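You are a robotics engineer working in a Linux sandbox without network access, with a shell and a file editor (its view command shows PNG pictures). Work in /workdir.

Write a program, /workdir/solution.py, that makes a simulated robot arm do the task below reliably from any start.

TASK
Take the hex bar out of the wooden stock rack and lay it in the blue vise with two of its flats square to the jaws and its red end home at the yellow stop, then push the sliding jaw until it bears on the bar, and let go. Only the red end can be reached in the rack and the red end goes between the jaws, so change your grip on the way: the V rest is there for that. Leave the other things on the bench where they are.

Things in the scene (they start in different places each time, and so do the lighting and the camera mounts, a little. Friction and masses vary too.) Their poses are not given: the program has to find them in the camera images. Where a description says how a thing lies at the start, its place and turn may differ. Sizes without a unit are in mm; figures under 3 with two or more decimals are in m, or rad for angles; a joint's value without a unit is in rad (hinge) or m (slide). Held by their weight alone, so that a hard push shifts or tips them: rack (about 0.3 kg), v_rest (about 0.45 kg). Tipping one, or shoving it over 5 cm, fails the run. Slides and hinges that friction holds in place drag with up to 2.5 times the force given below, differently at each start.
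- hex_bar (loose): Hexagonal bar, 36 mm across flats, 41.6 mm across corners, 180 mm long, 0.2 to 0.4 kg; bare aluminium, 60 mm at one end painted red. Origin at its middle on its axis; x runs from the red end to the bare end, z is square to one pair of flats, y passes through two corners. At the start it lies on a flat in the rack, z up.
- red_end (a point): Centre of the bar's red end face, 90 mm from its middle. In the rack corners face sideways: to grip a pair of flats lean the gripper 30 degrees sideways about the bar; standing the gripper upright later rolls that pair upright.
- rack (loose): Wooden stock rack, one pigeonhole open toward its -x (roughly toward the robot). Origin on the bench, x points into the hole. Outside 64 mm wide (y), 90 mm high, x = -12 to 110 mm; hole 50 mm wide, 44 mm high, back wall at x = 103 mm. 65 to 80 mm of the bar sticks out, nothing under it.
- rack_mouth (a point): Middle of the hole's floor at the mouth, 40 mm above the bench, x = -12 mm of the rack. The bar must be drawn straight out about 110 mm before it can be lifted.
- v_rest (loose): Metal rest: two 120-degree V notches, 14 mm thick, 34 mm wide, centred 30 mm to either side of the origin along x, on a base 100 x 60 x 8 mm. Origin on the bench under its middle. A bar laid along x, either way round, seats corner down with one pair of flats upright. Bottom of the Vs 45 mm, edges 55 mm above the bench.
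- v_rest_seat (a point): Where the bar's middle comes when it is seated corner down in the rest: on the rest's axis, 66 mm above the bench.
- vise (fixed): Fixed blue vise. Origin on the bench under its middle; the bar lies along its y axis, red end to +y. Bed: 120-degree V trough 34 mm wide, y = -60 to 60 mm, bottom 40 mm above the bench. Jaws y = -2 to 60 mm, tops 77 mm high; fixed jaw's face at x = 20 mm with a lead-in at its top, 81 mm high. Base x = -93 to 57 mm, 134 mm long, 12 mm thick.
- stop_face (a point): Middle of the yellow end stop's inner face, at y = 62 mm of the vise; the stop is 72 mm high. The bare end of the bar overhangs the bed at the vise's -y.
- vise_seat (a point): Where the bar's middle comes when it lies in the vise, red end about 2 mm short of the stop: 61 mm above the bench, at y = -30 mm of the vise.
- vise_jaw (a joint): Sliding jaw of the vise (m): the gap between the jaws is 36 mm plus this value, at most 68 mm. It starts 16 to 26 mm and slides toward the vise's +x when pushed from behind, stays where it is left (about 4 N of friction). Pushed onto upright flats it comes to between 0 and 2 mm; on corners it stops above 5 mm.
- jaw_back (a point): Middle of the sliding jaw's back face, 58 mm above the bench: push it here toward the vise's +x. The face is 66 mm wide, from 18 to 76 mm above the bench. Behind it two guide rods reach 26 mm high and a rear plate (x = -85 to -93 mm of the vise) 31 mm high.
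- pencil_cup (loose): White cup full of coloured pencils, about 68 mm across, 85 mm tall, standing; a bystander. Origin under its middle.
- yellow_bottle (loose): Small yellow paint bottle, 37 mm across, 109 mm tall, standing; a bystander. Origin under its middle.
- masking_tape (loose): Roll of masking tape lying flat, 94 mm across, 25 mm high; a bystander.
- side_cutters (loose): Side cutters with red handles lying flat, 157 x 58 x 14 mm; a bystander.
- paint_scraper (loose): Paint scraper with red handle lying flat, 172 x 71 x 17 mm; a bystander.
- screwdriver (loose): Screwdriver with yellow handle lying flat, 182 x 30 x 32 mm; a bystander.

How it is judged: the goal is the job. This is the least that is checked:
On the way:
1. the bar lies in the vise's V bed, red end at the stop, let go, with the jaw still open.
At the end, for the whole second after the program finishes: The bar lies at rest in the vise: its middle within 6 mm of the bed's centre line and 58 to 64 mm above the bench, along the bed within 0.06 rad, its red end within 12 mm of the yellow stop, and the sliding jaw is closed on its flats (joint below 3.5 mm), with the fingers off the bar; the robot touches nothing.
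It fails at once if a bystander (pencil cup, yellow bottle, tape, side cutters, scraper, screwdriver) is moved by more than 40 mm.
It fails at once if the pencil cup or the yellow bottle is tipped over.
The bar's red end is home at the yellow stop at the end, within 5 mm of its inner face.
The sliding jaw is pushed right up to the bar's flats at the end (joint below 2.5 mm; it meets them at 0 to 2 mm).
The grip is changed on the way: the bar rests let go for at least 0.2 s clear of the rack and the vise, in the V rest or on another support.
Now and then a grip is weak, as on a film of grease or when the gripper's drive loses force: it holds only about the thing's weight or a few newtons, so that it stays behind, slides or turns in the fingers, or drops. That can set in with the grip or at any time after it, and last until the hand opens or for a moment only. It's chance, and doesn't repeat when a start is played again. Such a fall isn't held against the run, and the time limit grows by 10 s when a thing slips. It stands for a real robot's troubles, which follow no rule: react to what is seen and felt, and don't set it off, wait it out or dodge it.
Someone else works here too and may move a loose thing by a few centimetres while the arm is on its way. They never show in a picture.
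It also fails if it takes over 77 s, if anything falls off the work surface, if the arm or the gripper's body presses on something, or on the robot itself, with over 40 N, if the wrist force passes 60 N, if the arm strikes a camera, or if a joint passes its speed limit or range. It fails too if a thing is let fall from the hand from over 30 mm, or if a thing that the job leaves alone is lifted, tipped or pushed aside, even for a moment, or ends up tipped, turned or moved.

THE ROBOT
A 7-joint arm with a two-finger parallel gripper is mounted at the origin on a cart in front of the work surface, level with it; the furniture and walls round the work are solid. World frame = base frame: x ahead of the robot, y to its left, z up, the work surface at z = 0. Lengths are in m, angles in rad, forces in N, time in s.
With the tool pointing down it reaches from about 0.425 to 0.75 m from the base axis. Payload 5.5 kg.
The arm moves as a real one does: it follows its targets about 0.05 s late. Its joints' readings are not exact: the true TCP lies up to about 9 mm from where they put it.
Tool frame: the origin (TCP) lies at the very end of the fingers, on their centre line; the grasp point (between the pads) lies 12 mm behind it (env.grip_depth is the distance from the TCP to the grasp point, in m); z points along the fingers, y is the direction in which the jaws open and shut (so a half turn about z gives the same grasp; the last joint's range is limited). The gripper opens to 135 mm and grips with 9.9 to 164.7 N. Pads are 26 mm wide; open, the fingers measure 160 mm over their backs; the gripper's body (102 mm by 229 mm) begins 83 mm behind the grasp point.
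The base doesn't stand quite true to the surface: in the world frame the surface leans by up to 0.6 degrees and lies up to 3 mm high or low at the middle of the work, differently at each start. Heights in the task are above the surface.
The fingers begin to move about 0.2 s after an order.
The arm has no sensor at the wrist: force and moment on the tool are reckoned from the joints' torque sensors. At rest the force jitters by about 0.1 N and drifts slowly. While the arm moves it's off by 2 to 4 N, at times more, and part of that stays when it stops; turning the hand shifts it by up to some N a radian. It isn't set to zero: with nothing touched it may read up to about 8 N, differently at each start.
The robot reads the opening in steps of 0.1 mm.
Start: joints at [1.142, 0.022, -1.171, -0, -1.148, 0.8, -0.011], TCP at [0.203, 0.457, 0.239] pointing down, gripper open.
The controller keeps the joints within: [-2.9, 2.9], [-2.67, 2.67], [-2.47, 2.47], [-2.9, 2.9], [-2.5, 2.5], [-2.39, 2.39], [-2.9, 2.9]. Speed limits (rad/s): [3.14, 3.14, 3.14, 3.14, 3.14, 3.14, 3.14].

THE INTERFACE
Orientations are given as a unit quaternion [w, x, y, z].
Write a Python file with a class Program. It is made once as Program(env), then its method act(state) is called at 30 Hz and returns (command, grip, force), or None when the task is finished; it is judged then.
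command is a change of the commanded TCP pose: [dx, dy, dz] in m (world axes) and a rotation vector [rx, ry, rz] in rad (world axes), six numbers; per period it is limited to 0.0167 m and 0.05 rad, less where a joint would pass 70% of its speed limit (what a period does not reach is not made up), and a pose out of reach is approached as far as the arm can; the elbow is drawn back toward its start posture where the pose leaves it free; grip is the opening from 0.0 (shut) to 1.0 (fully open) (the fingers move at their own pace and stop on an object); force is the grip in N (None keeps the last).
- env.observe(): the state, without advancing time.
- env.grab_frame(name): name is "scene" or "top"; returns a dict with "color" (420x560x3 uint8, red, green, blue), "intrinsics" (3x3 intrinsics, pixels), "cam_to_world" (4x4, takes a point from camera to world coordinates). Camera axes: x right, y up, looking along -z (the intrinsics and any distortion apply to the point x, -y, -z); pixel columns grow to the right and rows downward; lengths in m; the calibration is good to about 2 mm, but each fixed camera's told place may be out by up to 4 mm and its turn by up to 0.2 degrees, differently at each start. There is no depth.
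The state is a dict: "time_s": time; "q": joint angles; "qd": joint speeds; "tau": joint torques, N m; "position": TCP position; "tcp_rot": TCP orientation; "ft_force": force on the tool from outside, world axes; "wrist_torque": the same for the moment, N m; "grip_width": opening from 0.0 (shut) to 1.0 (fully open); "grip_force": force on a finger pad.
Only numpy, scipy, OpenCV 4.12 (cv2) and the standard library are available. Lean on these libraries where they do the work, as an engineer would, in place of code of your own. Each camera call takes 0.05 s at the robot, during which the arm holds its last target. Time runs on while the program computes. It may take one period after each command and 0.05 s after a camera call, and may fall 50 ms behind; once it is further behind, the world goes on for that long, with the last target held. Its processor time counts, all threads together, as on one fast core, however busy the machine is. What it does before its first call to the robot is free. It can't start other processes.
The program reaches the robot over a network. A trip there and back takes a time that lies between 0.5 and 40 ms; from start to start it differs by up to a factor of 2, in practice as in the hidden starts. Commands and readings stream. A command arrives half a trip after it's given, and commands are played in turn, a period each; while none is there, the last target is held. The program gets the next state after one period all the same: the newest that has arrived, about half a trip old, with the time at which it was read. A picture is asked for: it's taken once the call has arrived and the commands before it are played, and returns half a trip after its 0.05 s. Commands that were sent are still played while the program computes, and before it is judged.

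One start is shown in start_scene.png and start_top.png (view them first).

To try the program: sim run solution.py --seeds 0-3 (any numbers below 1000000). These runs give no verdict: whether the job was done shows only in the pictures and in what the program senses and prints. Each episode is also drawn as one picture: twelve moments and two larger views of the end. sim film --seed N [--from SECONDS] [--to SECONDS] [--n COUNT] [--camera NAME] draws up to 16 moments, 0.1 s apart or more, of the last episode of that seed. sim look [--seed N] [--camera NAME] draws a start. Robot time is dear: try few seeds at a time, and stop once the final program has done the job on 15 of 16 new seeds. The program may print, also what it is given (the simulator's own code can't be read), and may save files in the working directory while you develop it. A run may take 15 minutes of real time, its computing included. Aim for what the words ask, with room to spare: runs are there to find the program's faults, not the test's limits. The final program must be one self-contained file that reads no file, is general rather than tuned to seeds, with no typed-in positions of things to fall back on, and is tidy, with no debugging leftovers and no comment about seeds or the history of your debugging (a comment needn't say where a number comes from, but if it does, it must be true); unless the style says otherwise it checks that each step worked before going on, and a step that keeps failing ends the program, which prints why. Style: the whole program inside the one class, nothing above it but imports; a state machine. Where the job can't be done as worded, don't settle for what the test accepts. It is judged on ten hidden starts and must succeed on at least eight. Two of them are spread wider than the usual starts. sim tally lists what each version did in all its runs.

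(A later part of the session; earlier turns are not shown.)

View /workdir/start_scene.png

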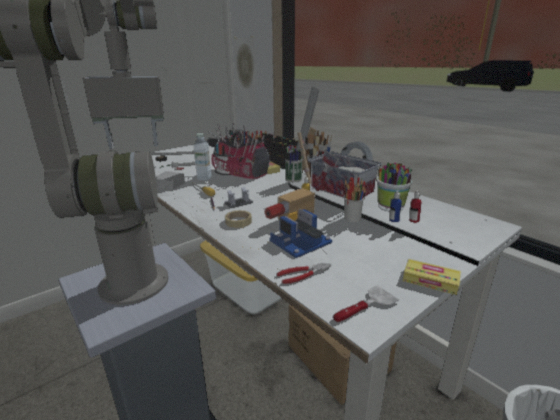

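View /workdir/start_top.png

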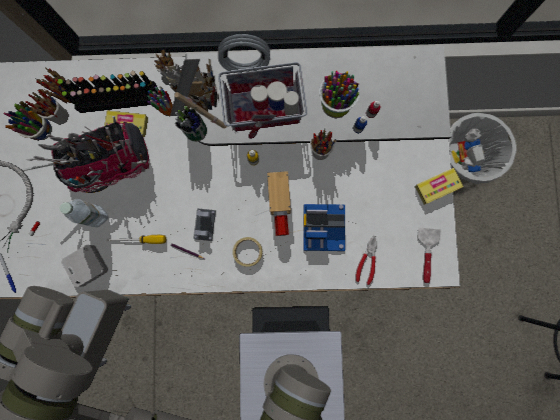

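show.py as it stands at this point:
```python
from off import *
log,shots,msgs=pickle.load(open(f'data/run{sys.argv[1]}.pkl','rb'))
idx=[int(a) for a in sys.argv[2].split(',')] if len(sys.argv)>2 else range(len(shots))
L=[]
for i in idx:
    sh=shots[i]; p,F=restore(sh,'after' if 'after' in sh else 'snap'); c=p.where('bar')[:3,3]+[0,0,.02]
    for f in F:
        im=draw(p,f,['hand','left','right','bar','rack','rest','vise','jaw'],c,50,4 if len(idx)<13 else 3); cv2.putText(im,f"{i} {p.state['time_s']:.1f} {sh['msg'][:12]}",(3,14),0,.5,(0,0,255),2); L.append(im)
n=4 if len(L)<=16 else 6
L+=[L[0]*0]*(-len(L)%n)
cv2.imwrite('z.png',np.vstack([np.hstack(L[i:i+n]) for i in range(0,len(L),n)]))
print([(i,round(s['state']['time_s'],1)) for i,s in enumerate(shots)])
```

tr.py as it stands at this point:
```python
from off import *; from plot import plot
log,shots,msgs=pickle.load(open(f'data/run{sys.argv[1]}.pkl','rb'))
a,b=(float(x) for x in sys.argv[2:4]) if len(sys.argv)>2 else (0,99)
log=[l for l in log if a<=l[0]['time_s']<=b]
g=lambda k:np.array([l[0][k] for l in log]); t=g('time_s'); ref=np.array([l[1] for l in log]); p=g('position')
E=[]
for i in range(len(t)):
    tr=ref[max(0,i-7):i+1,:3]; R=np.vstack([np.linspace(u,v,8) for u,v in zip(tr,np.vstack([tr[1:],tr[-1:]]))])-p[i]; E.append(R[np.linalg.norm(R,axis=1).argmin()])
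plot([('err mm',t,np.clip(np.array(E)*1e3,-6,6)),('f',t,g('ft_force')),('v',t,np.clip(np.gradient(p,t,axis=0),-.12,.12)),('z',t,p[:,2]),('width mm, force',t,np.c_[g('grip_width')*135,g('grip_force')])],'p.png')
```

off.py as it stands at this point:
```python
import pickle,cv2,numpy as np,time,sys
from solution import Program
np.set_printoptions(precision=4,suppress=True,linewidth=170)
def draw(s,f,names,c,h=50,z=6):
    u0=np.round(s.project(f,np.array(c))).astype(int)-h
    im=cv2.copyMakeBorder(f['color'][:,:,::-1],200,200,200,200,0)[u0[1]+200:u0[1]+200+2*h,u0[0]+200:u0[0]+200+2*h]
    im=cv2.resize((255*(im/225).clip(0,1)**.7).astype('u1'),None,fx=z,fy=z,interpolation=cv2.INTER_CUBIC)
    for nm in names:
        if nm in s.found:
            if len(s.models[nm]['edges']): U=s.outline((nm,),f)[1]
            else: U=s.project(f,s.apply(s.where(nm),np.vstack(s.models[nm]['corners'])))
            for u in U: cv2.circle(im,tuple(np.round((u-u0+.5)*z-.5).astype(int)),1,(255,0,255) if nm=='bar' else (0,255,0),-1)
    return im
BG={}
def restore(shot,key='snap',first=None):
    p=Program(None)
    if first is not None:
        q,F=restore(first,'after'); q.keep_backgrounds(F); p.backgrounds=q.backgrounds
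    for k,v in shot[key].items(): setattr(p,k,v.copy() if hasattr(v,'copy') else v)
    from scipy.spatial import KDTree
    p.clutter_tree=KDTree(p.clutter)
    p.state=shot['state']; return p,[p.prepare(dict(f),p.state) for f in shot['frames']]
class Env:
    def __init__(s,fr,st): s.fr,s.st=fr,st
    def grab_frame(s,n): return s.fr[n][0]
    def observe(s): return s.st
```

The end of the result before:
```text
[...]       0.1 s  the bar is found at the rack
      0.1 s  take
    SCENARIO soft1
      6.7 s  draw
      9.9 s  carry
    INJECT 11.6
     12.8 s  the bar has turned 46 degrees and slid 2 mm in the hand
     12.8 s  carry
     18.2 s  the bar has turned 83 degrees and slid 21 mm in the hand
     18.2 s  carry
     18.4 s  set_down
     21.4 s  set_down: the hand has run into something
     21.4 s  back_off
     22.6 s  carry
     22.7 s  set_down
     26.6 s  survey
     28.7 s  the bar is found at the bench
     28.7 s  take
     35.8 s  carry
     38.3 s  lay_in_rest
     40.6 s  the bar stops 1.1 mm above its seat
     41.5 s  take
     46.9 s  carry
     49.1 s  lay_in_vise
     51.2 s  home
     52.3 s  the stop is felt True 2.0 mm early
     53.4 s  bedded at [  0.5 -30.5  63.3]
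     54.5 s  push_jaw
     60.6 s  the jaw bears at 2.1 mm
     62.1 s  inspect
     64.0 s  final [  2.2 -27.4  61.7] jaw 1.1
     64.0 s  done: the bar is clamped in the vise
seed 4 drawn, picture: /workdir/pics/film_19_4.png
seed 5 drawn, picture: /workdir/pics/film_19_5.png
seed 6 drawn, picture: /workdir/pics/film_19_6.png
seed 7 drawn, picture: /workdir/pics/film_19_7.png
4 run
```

```bash
cd /workdir; export OMP_NUM_THREADS=1; python3 show.py 6 9,10,11,12,13,14,15,16; cp z.png z6.png; python3 tr.py 6 22 52; cp p.png p6.png; python3 show.py 5 9,10,11,12,13,14; cp z.png z5.png; python3 tr.py 5 22 42; cp p.png p5.png; python3 show.py 7 5,6,7,8,9,10,11,12
```

View /workdir/z6.png

View /workdir/z5.png

View /workdir/p5.png

View /workdir/z.png

```text
[(0, 0.1), (1, 4.1), (2, 5.6), (3, 8.2), (4, 9.7), (5, 10.4), (6, 13.2), (7, 19.8), (8, 21.1), (9, 23.3), (10, 28.9), (11, 32.2), (12, 34.6), (13, 39.3), (14, 43.3), (15, 45.7), (16, 51.5), (17, 54.1), (18, 56.5), (19, 61.4), (20, 63.9), (21, 66.2), (22, 71.0), (23, 73.7), (24, 76.0)]
[(0, 0.1), (1, 3.9), (2, 5.8), (3, 8.1), (4, 9.4), (5, 11.9), (6, 13.4), (7, 14.1), (8, 16.7), (9, 18.4), (10, 18.6), (11, 20.4), (12, 26.9), (13, 28.1), (14, 30.3), (15, 32.5), (16, 34.9), (17, 36.2), (18, 41.3), (19, 50.3)]
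[(0, 0.1), (1, 3.8), (2, 5.3), (3, 7.9), (4, 9.4), (5, 10.0), (6, 12.8), (7, 13.1), (8, 18.2), (9, 18.4), (10, 22.7), (11, 28.7), (12, 30.8), (13, 33.2), (14, 35.9), (15, 38.3), (16, 43.0), (17, 44.3), (18, 47.0), (19, 49.1), (20, 54.5), (21, 64.0)]
```

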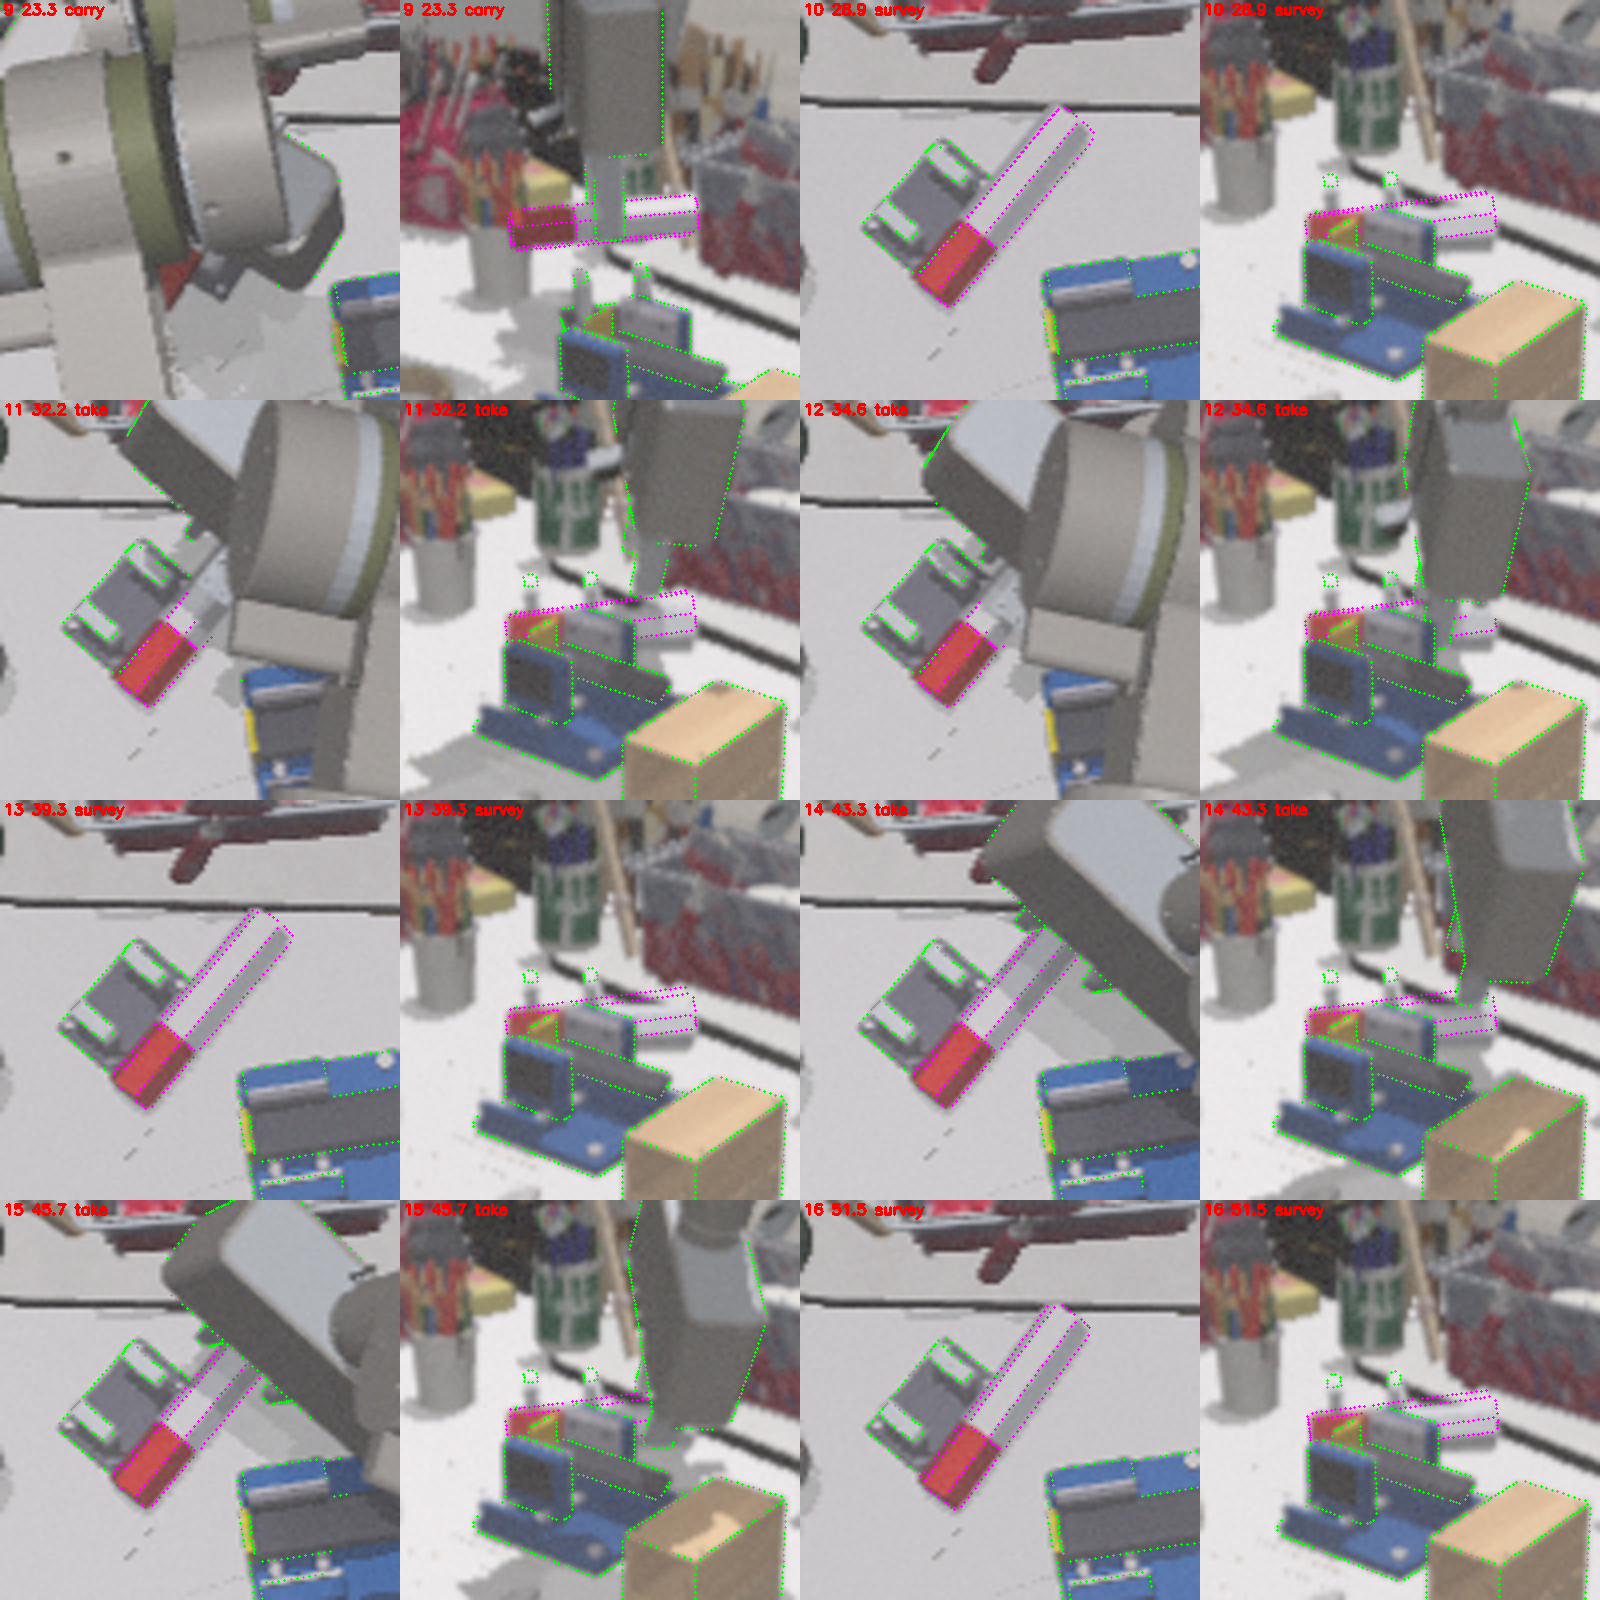

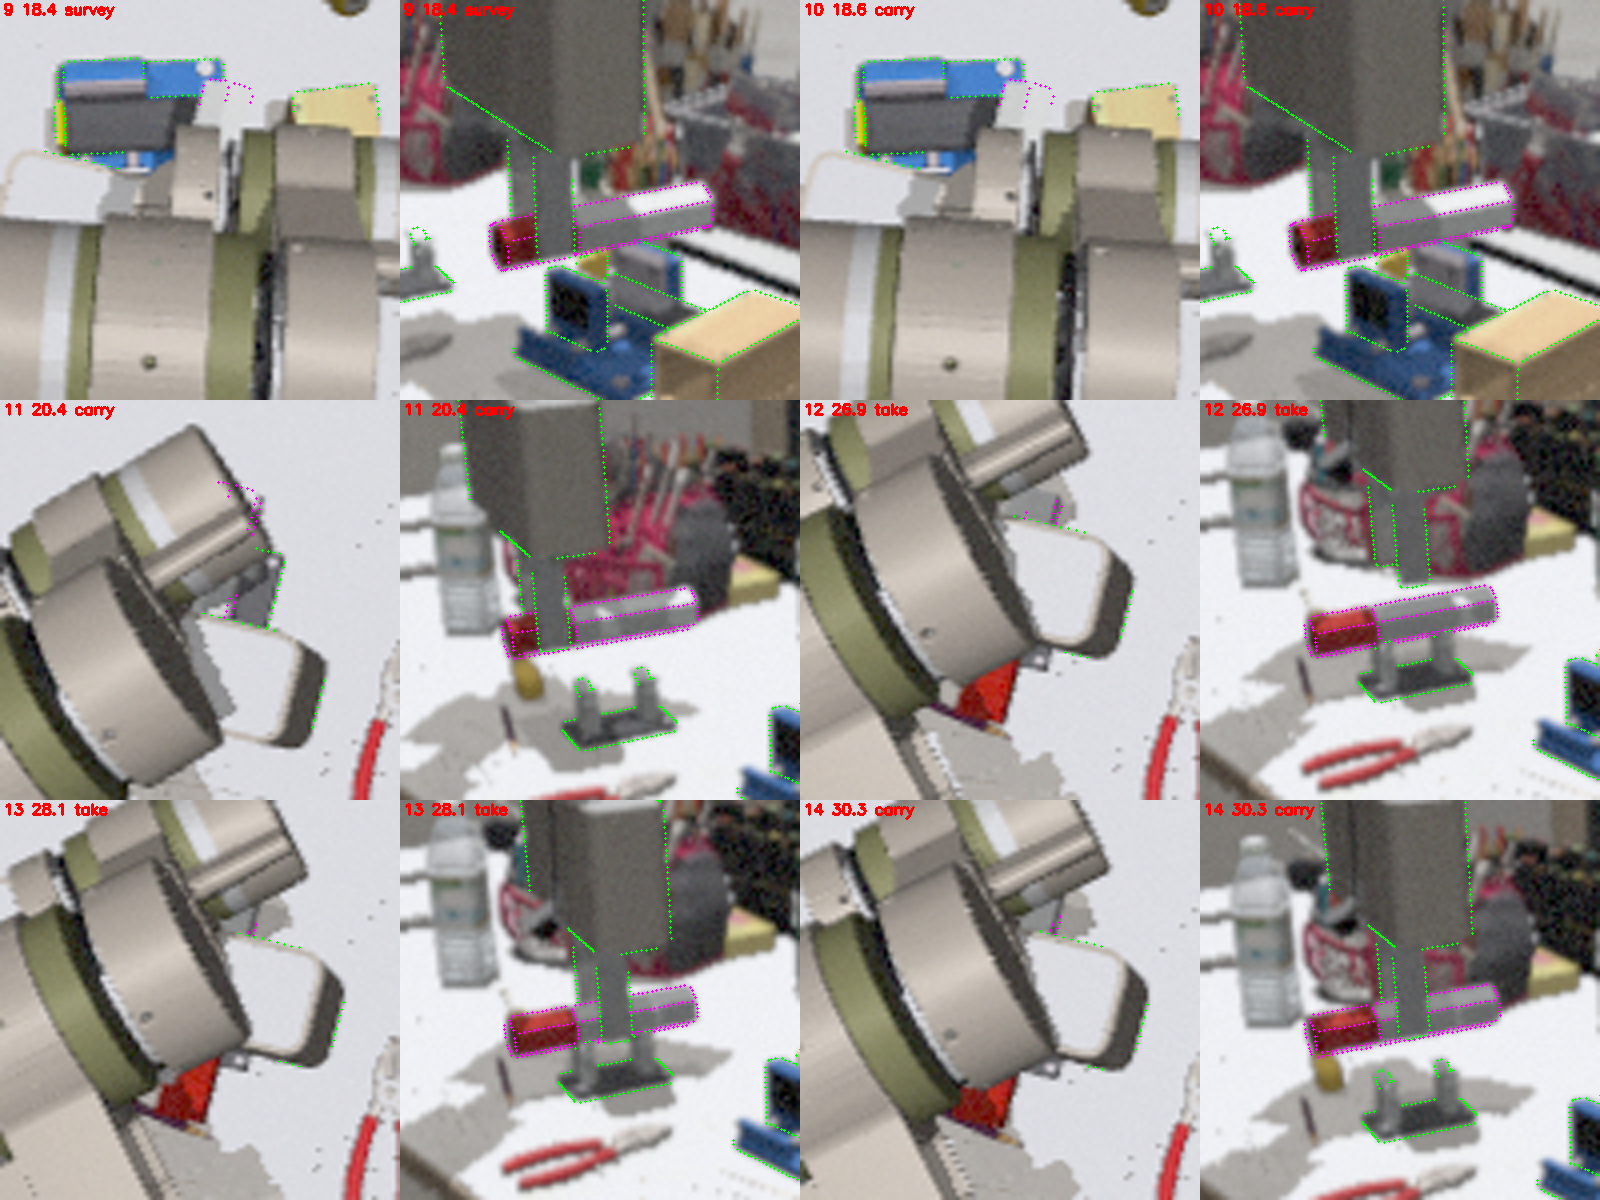

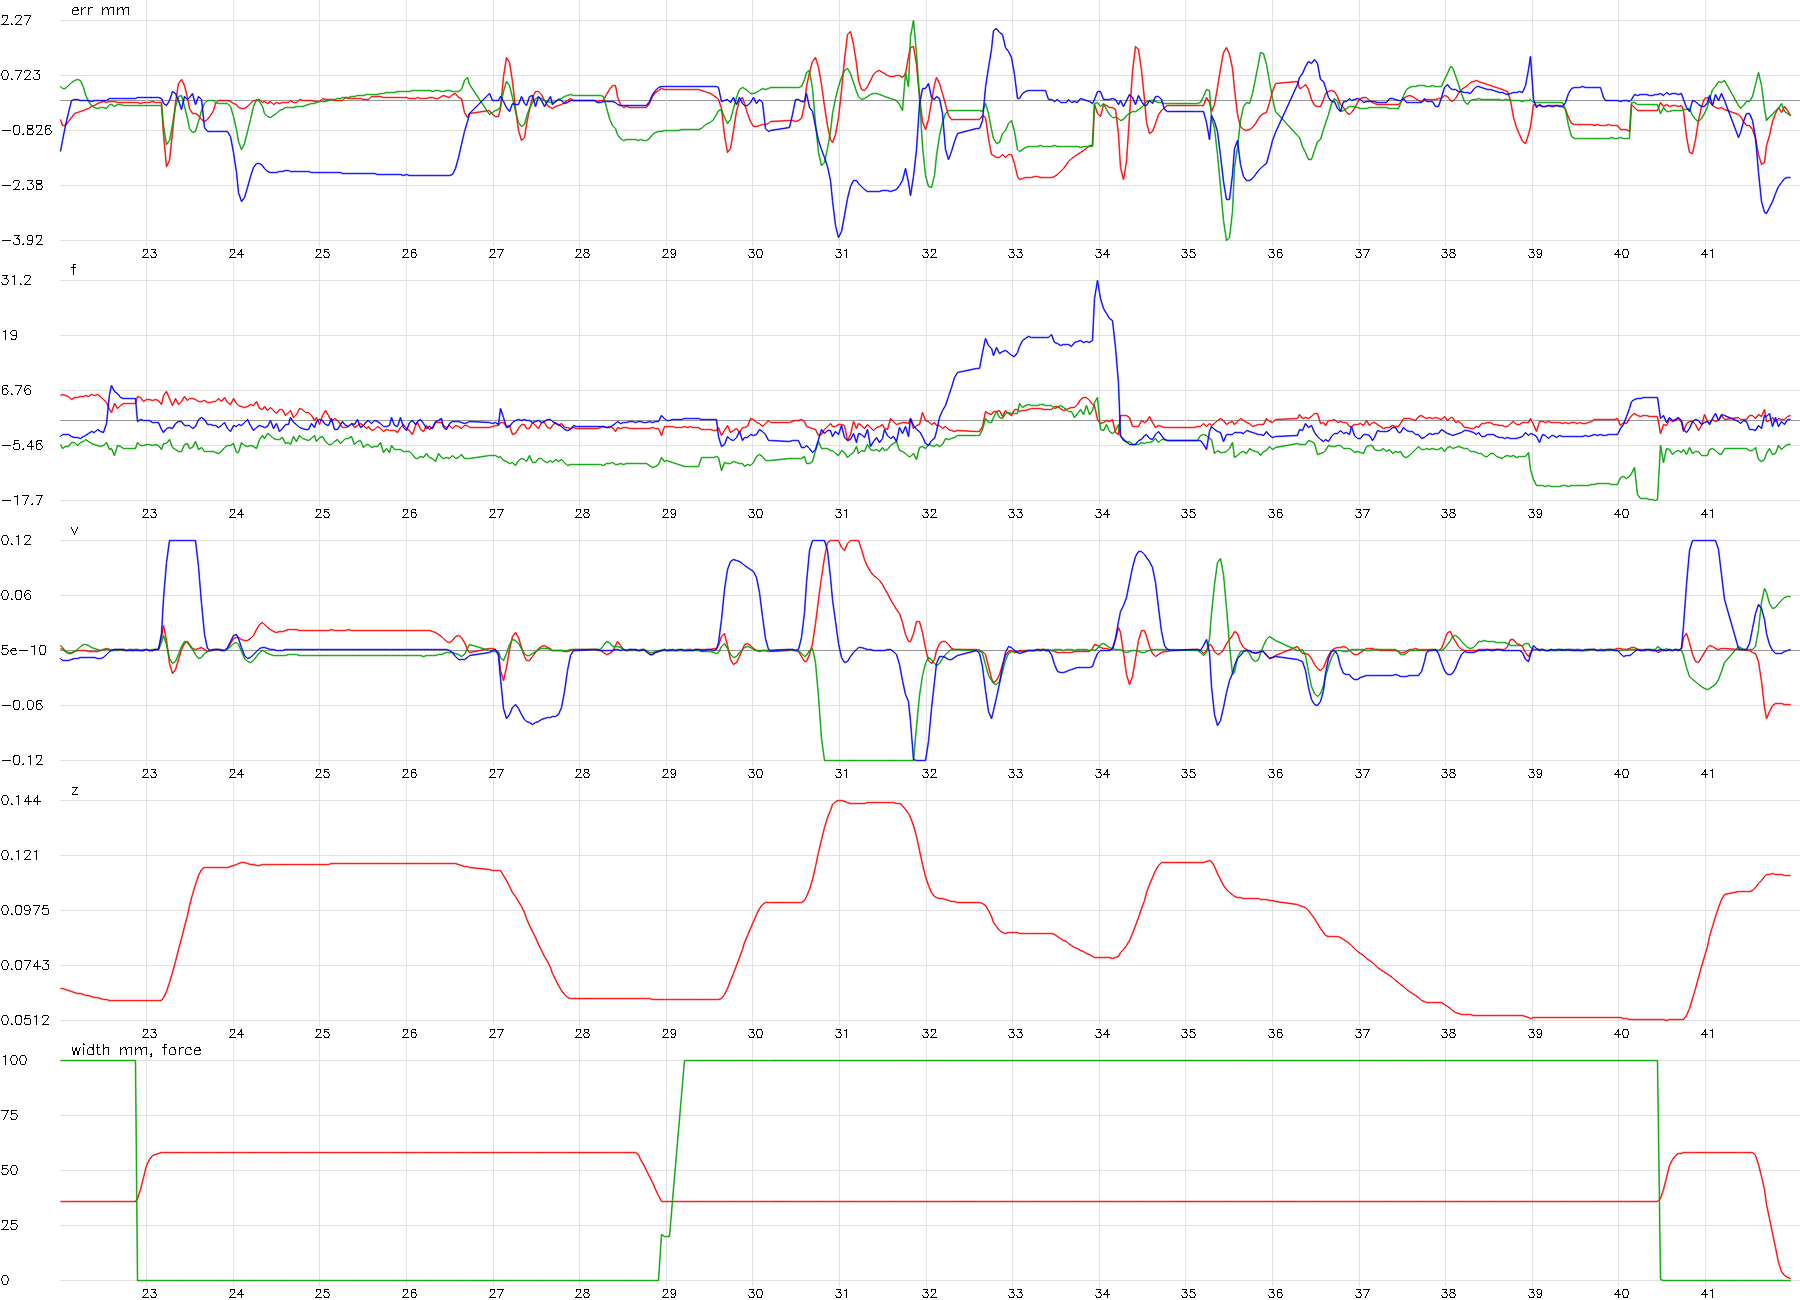

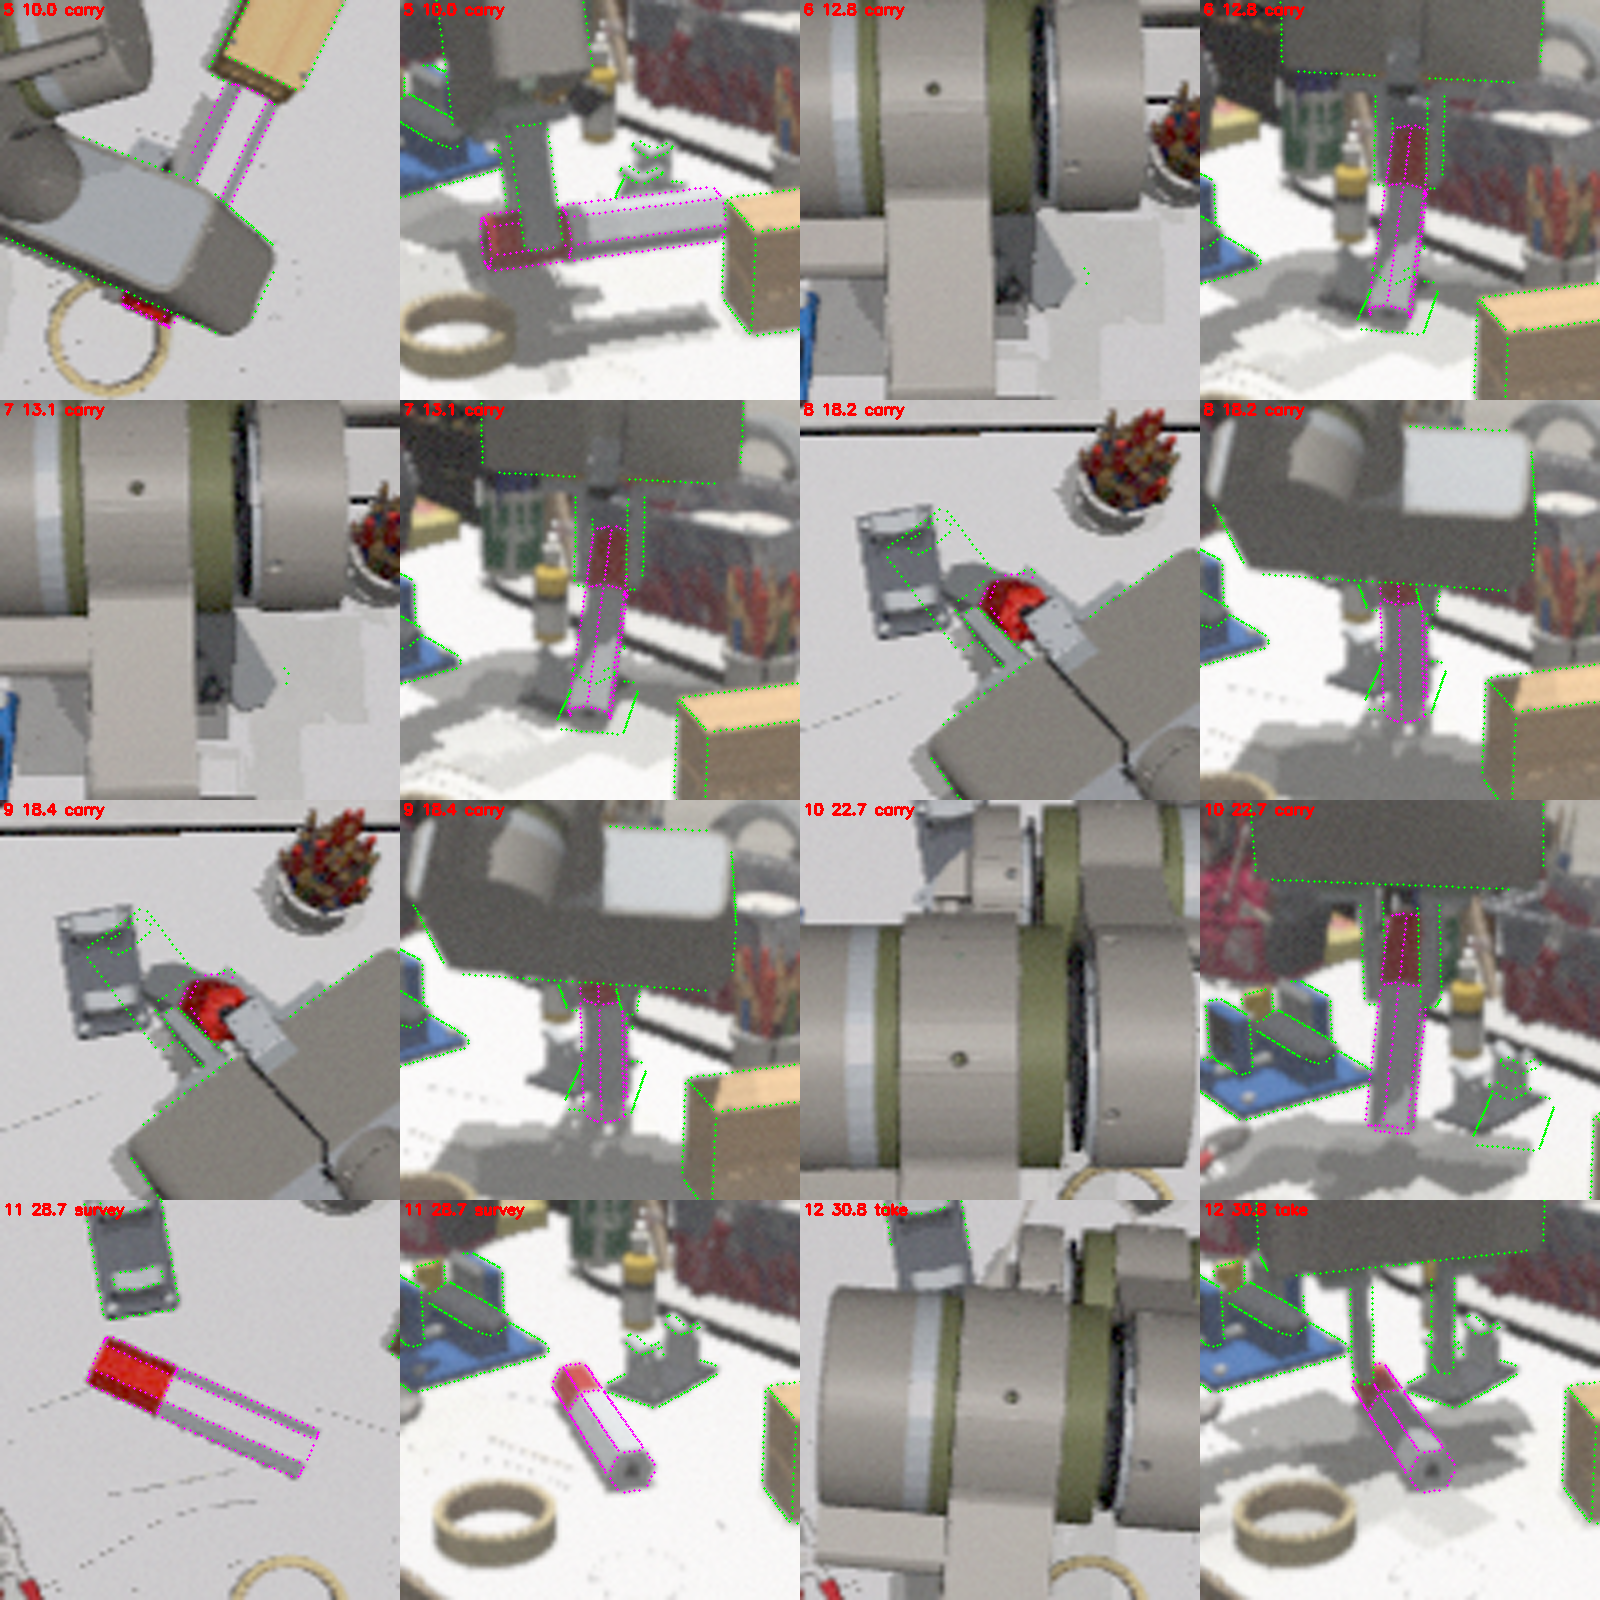

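```bash
cd /workdir; export OMP_NUM_THREADS=1; python3 show.py 5 15,16,17,18,19,0; python3 - <<'E'
from off import *
for r in range(8):
    log,shots,msgs=pickle.load(open(f'data/run{r}.pkl','rb'))
    o=[]
    for sh in shots[0],shots[-1]:
        p,F=restore(sh,'after'); pts=p.apply(p.where('vise'),np.array([[x,y,.06] for x in(-.018,0,.018) for y in(-.118,-.1)]))
        p.found-={'vise','jaw'}; o+=[round(p.distance(pts).min()*1e3,1),p.x[26:32]]
    print(r,o)
log,shots,msgs=pickle.load(open(f'data/run6.pkl','rb'))
for i in (10,11,12,13,15):
    p,F=restore(shots[i],'after'); b=p.relative('bench','bar'); print(i,b[:3,3],b[2,:3],p.relative('bar','hand')[:3,3],p.to_vector(p.where('hand')))
log,shots,msgs=pickle.load(open(f'data/run5.pkl','rb'))
p,F=restore(shots[12],'after'); bar=p.where('bar'); print(p.bystanders)
for roll in range(12):
  for flip in(0,np.pi):
    g=p.pose((.002,0,0),(roll*np.pi/6,0,0))@p.pose((0,0,.0075),(0,0,flip)); h=bar@g
    if h[2,2]<-.95:
        held=np.linalg.inv(g); s=p.plan_seat('vise',held); hv=p.where('vise')@s[1]@g; print(p.pose_cost([h],.058),s[0],p.shortfall([hv],None),p.to_vector(h),p.wrist_turn(hv))
print([round(l[1][3],2) for l in log[::30]])
E
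```

View /workdir/z.png

```text
[(0, 0.1), (1, 3.9), (2, 5.8), (3, 8.1), (4, 9.4), (5, 11.9), (6, 13.4), (7, 14.1), (8, 16.7), (9, 18.4), (10, 18.6), (11, 20.4), (12, 26.9), (13, 28.1), (14, 30.3), (15, 32.5), (16, 34.9), (17, 36.2), (18, 41.3), (19, 50.3)]
0 [np.float64(80.0), array([ 0.4987, -0.2424, -0.0779,  0.5215, -0.0924, -0.073 ]), np.float64(80.0), array([ 0.4962, -0.2418, -0.0798,  0.5189, -0.0905, -0.081 ])]
1 [np.float64(-0.9), array([ 0.6096,  0.0675,  0.0859,  0.6677, -0.1613,  0.3899]), np.float64(-1.5), array([ 0.6079,  0.0671,  0.0874,  0.6669, -0.1619,  0.3998])]
2 [np.float64(80.0), array([0.6235, 0.2288, 0.0749, 0.6   , 0.0716, 5.9123]), np.float64(80.0), array([0.6209, 0.2287, 0.0715, 0.5979, 0.0712, 5.9089])]
3 [np.float64(33.0), array([ 0.5327, -0.0071,  6.0316,  0.6499, -0.189 ,  3.008 ]), np.float64(32.7), array([ 0.5331, -0.0058,  6.0326,  0.6502, -0.1854,  2.9939])]
4 [np.float64(80.0), array([ 0.5718,  0.3093,  5.8002,  0.6745,  0.0025, -0.0337]), np.float64(80.0), array([ 0.5711,  0.311 ,  5.7945,  0.6753,  0.0034, -0.029 ])]
5 [np.float64(-3.1), array([ 0.4934, -0.1609,  0.0933,  0.4975,  0.254 ,  2.8953]), np.float64(-3.3), array([ 0.4931, -0.1587,  0.0983,  0.4958,  0.257 ,  2.8944])]
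6 [np.float64(19.0), array([ 0.4725, -0.2043,  0.172 ,  0.6687,  0.1467,  5.7685]), np.float64(19.0), array([ 0.4696, -0.2021,  0.1751,  0.6779,  0.1572,  5.6351])]
7 [np.float64(80.0), array([ 0.5645, -0.2109,  5.8153,  0.6444, -0.0135,  0.626 ]), np.float64(58.6), array([ 0.5624, -0.2106,  5.8127,  0.6483,  0.0245,  0.1596])]
10 [0.6717 0.0926 0.0304] [0.1118 0.6875 0.7175] [-0.5715  0.1687  0.2074] [ 0.1949  0.4506  0.2381  1.1544 -0.0088  0.0078]
11 [0.6718 0.0926 0.0306] [0.1165 0.6927 0.7118] [0.0437 0.032  0.0354] [ 0.7006  0.067   0.0848  2.5037  0.2837 -0.0352]
12 [0.6719 0.0927 0.0305] [0.1132 0.6922 0.7128] [ 0.0288 -0.002  -0.0034] [ 0.6952  0.075   0.0318  2.504   0.2812 -0.038 ]
13 [0.6716 0.0923 0.0297] [ 0.1088 -0.0918  0.9898] [-0.3834 -0.0719  0.141 ] [0.3282 0.2981 0.1396 2.4977 0.0012 0.0044]
15 [0.6718 0.0924 0.0295] [ 0.109  -0.0941  0.9896] [ 0.0505  0.0019 -0.0039] [ 0.7122  0.0613  0.0325 -0.6097  0.4258 -0.1376]
{'cup': array([0.7026, 0.1407]), 'bottle': array([ 0.6951, -0.1718])}
0.013830468973284674 0.4002370886317552 0.0 [ 0.4897  0.2579  0.0595  2.8919  0.0091 -0.0016] -1.6602854501682802
0.013830468973284674 1.3427148847086932 0.0 [ 0.4897  0.2579  0.0595 -0.2497  0.0091 -0.0016] 1.4813072034215136
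[np.float64(1.15), np.float64(0.79), np.float64(0.34), np.float64(0.08), np.float64(0.08), np.float64(0.08), np.float64(0.08), np.float64(0.08), np.float64(0.08), np.float64(0.08), np.float64(0.09), np.float64(0.09), np.float64(0.08), np.float64(-0.16), np.float64(-0.25), np.float64(-0.25), np.float64(-0.25), np.float64(-0.25), np.float64(-0.25), np.float64(-0.25), np.float64(-0.25), np.float64(0.42), np.float64(1.67), np.float64(2.86), np.float64(2.89), np.float64(2.89), np.float64(2.89), np.float64(2.62), np.float64(1.6), np.float64(1.59), np.float64(1.6), np.float64(1.59), np.float64(1.59), np.float64(1.59), np.float64(1.59), np.float64(1.59), np.float64(1.59), np.float64(1.41), np.float64(0.18), np.float64(0.02), np.float64(0.02), np.float64(0.02), np.float64(0.02), np.float64(0.02), np.float64(0.02), np.float64(0.02)]
```

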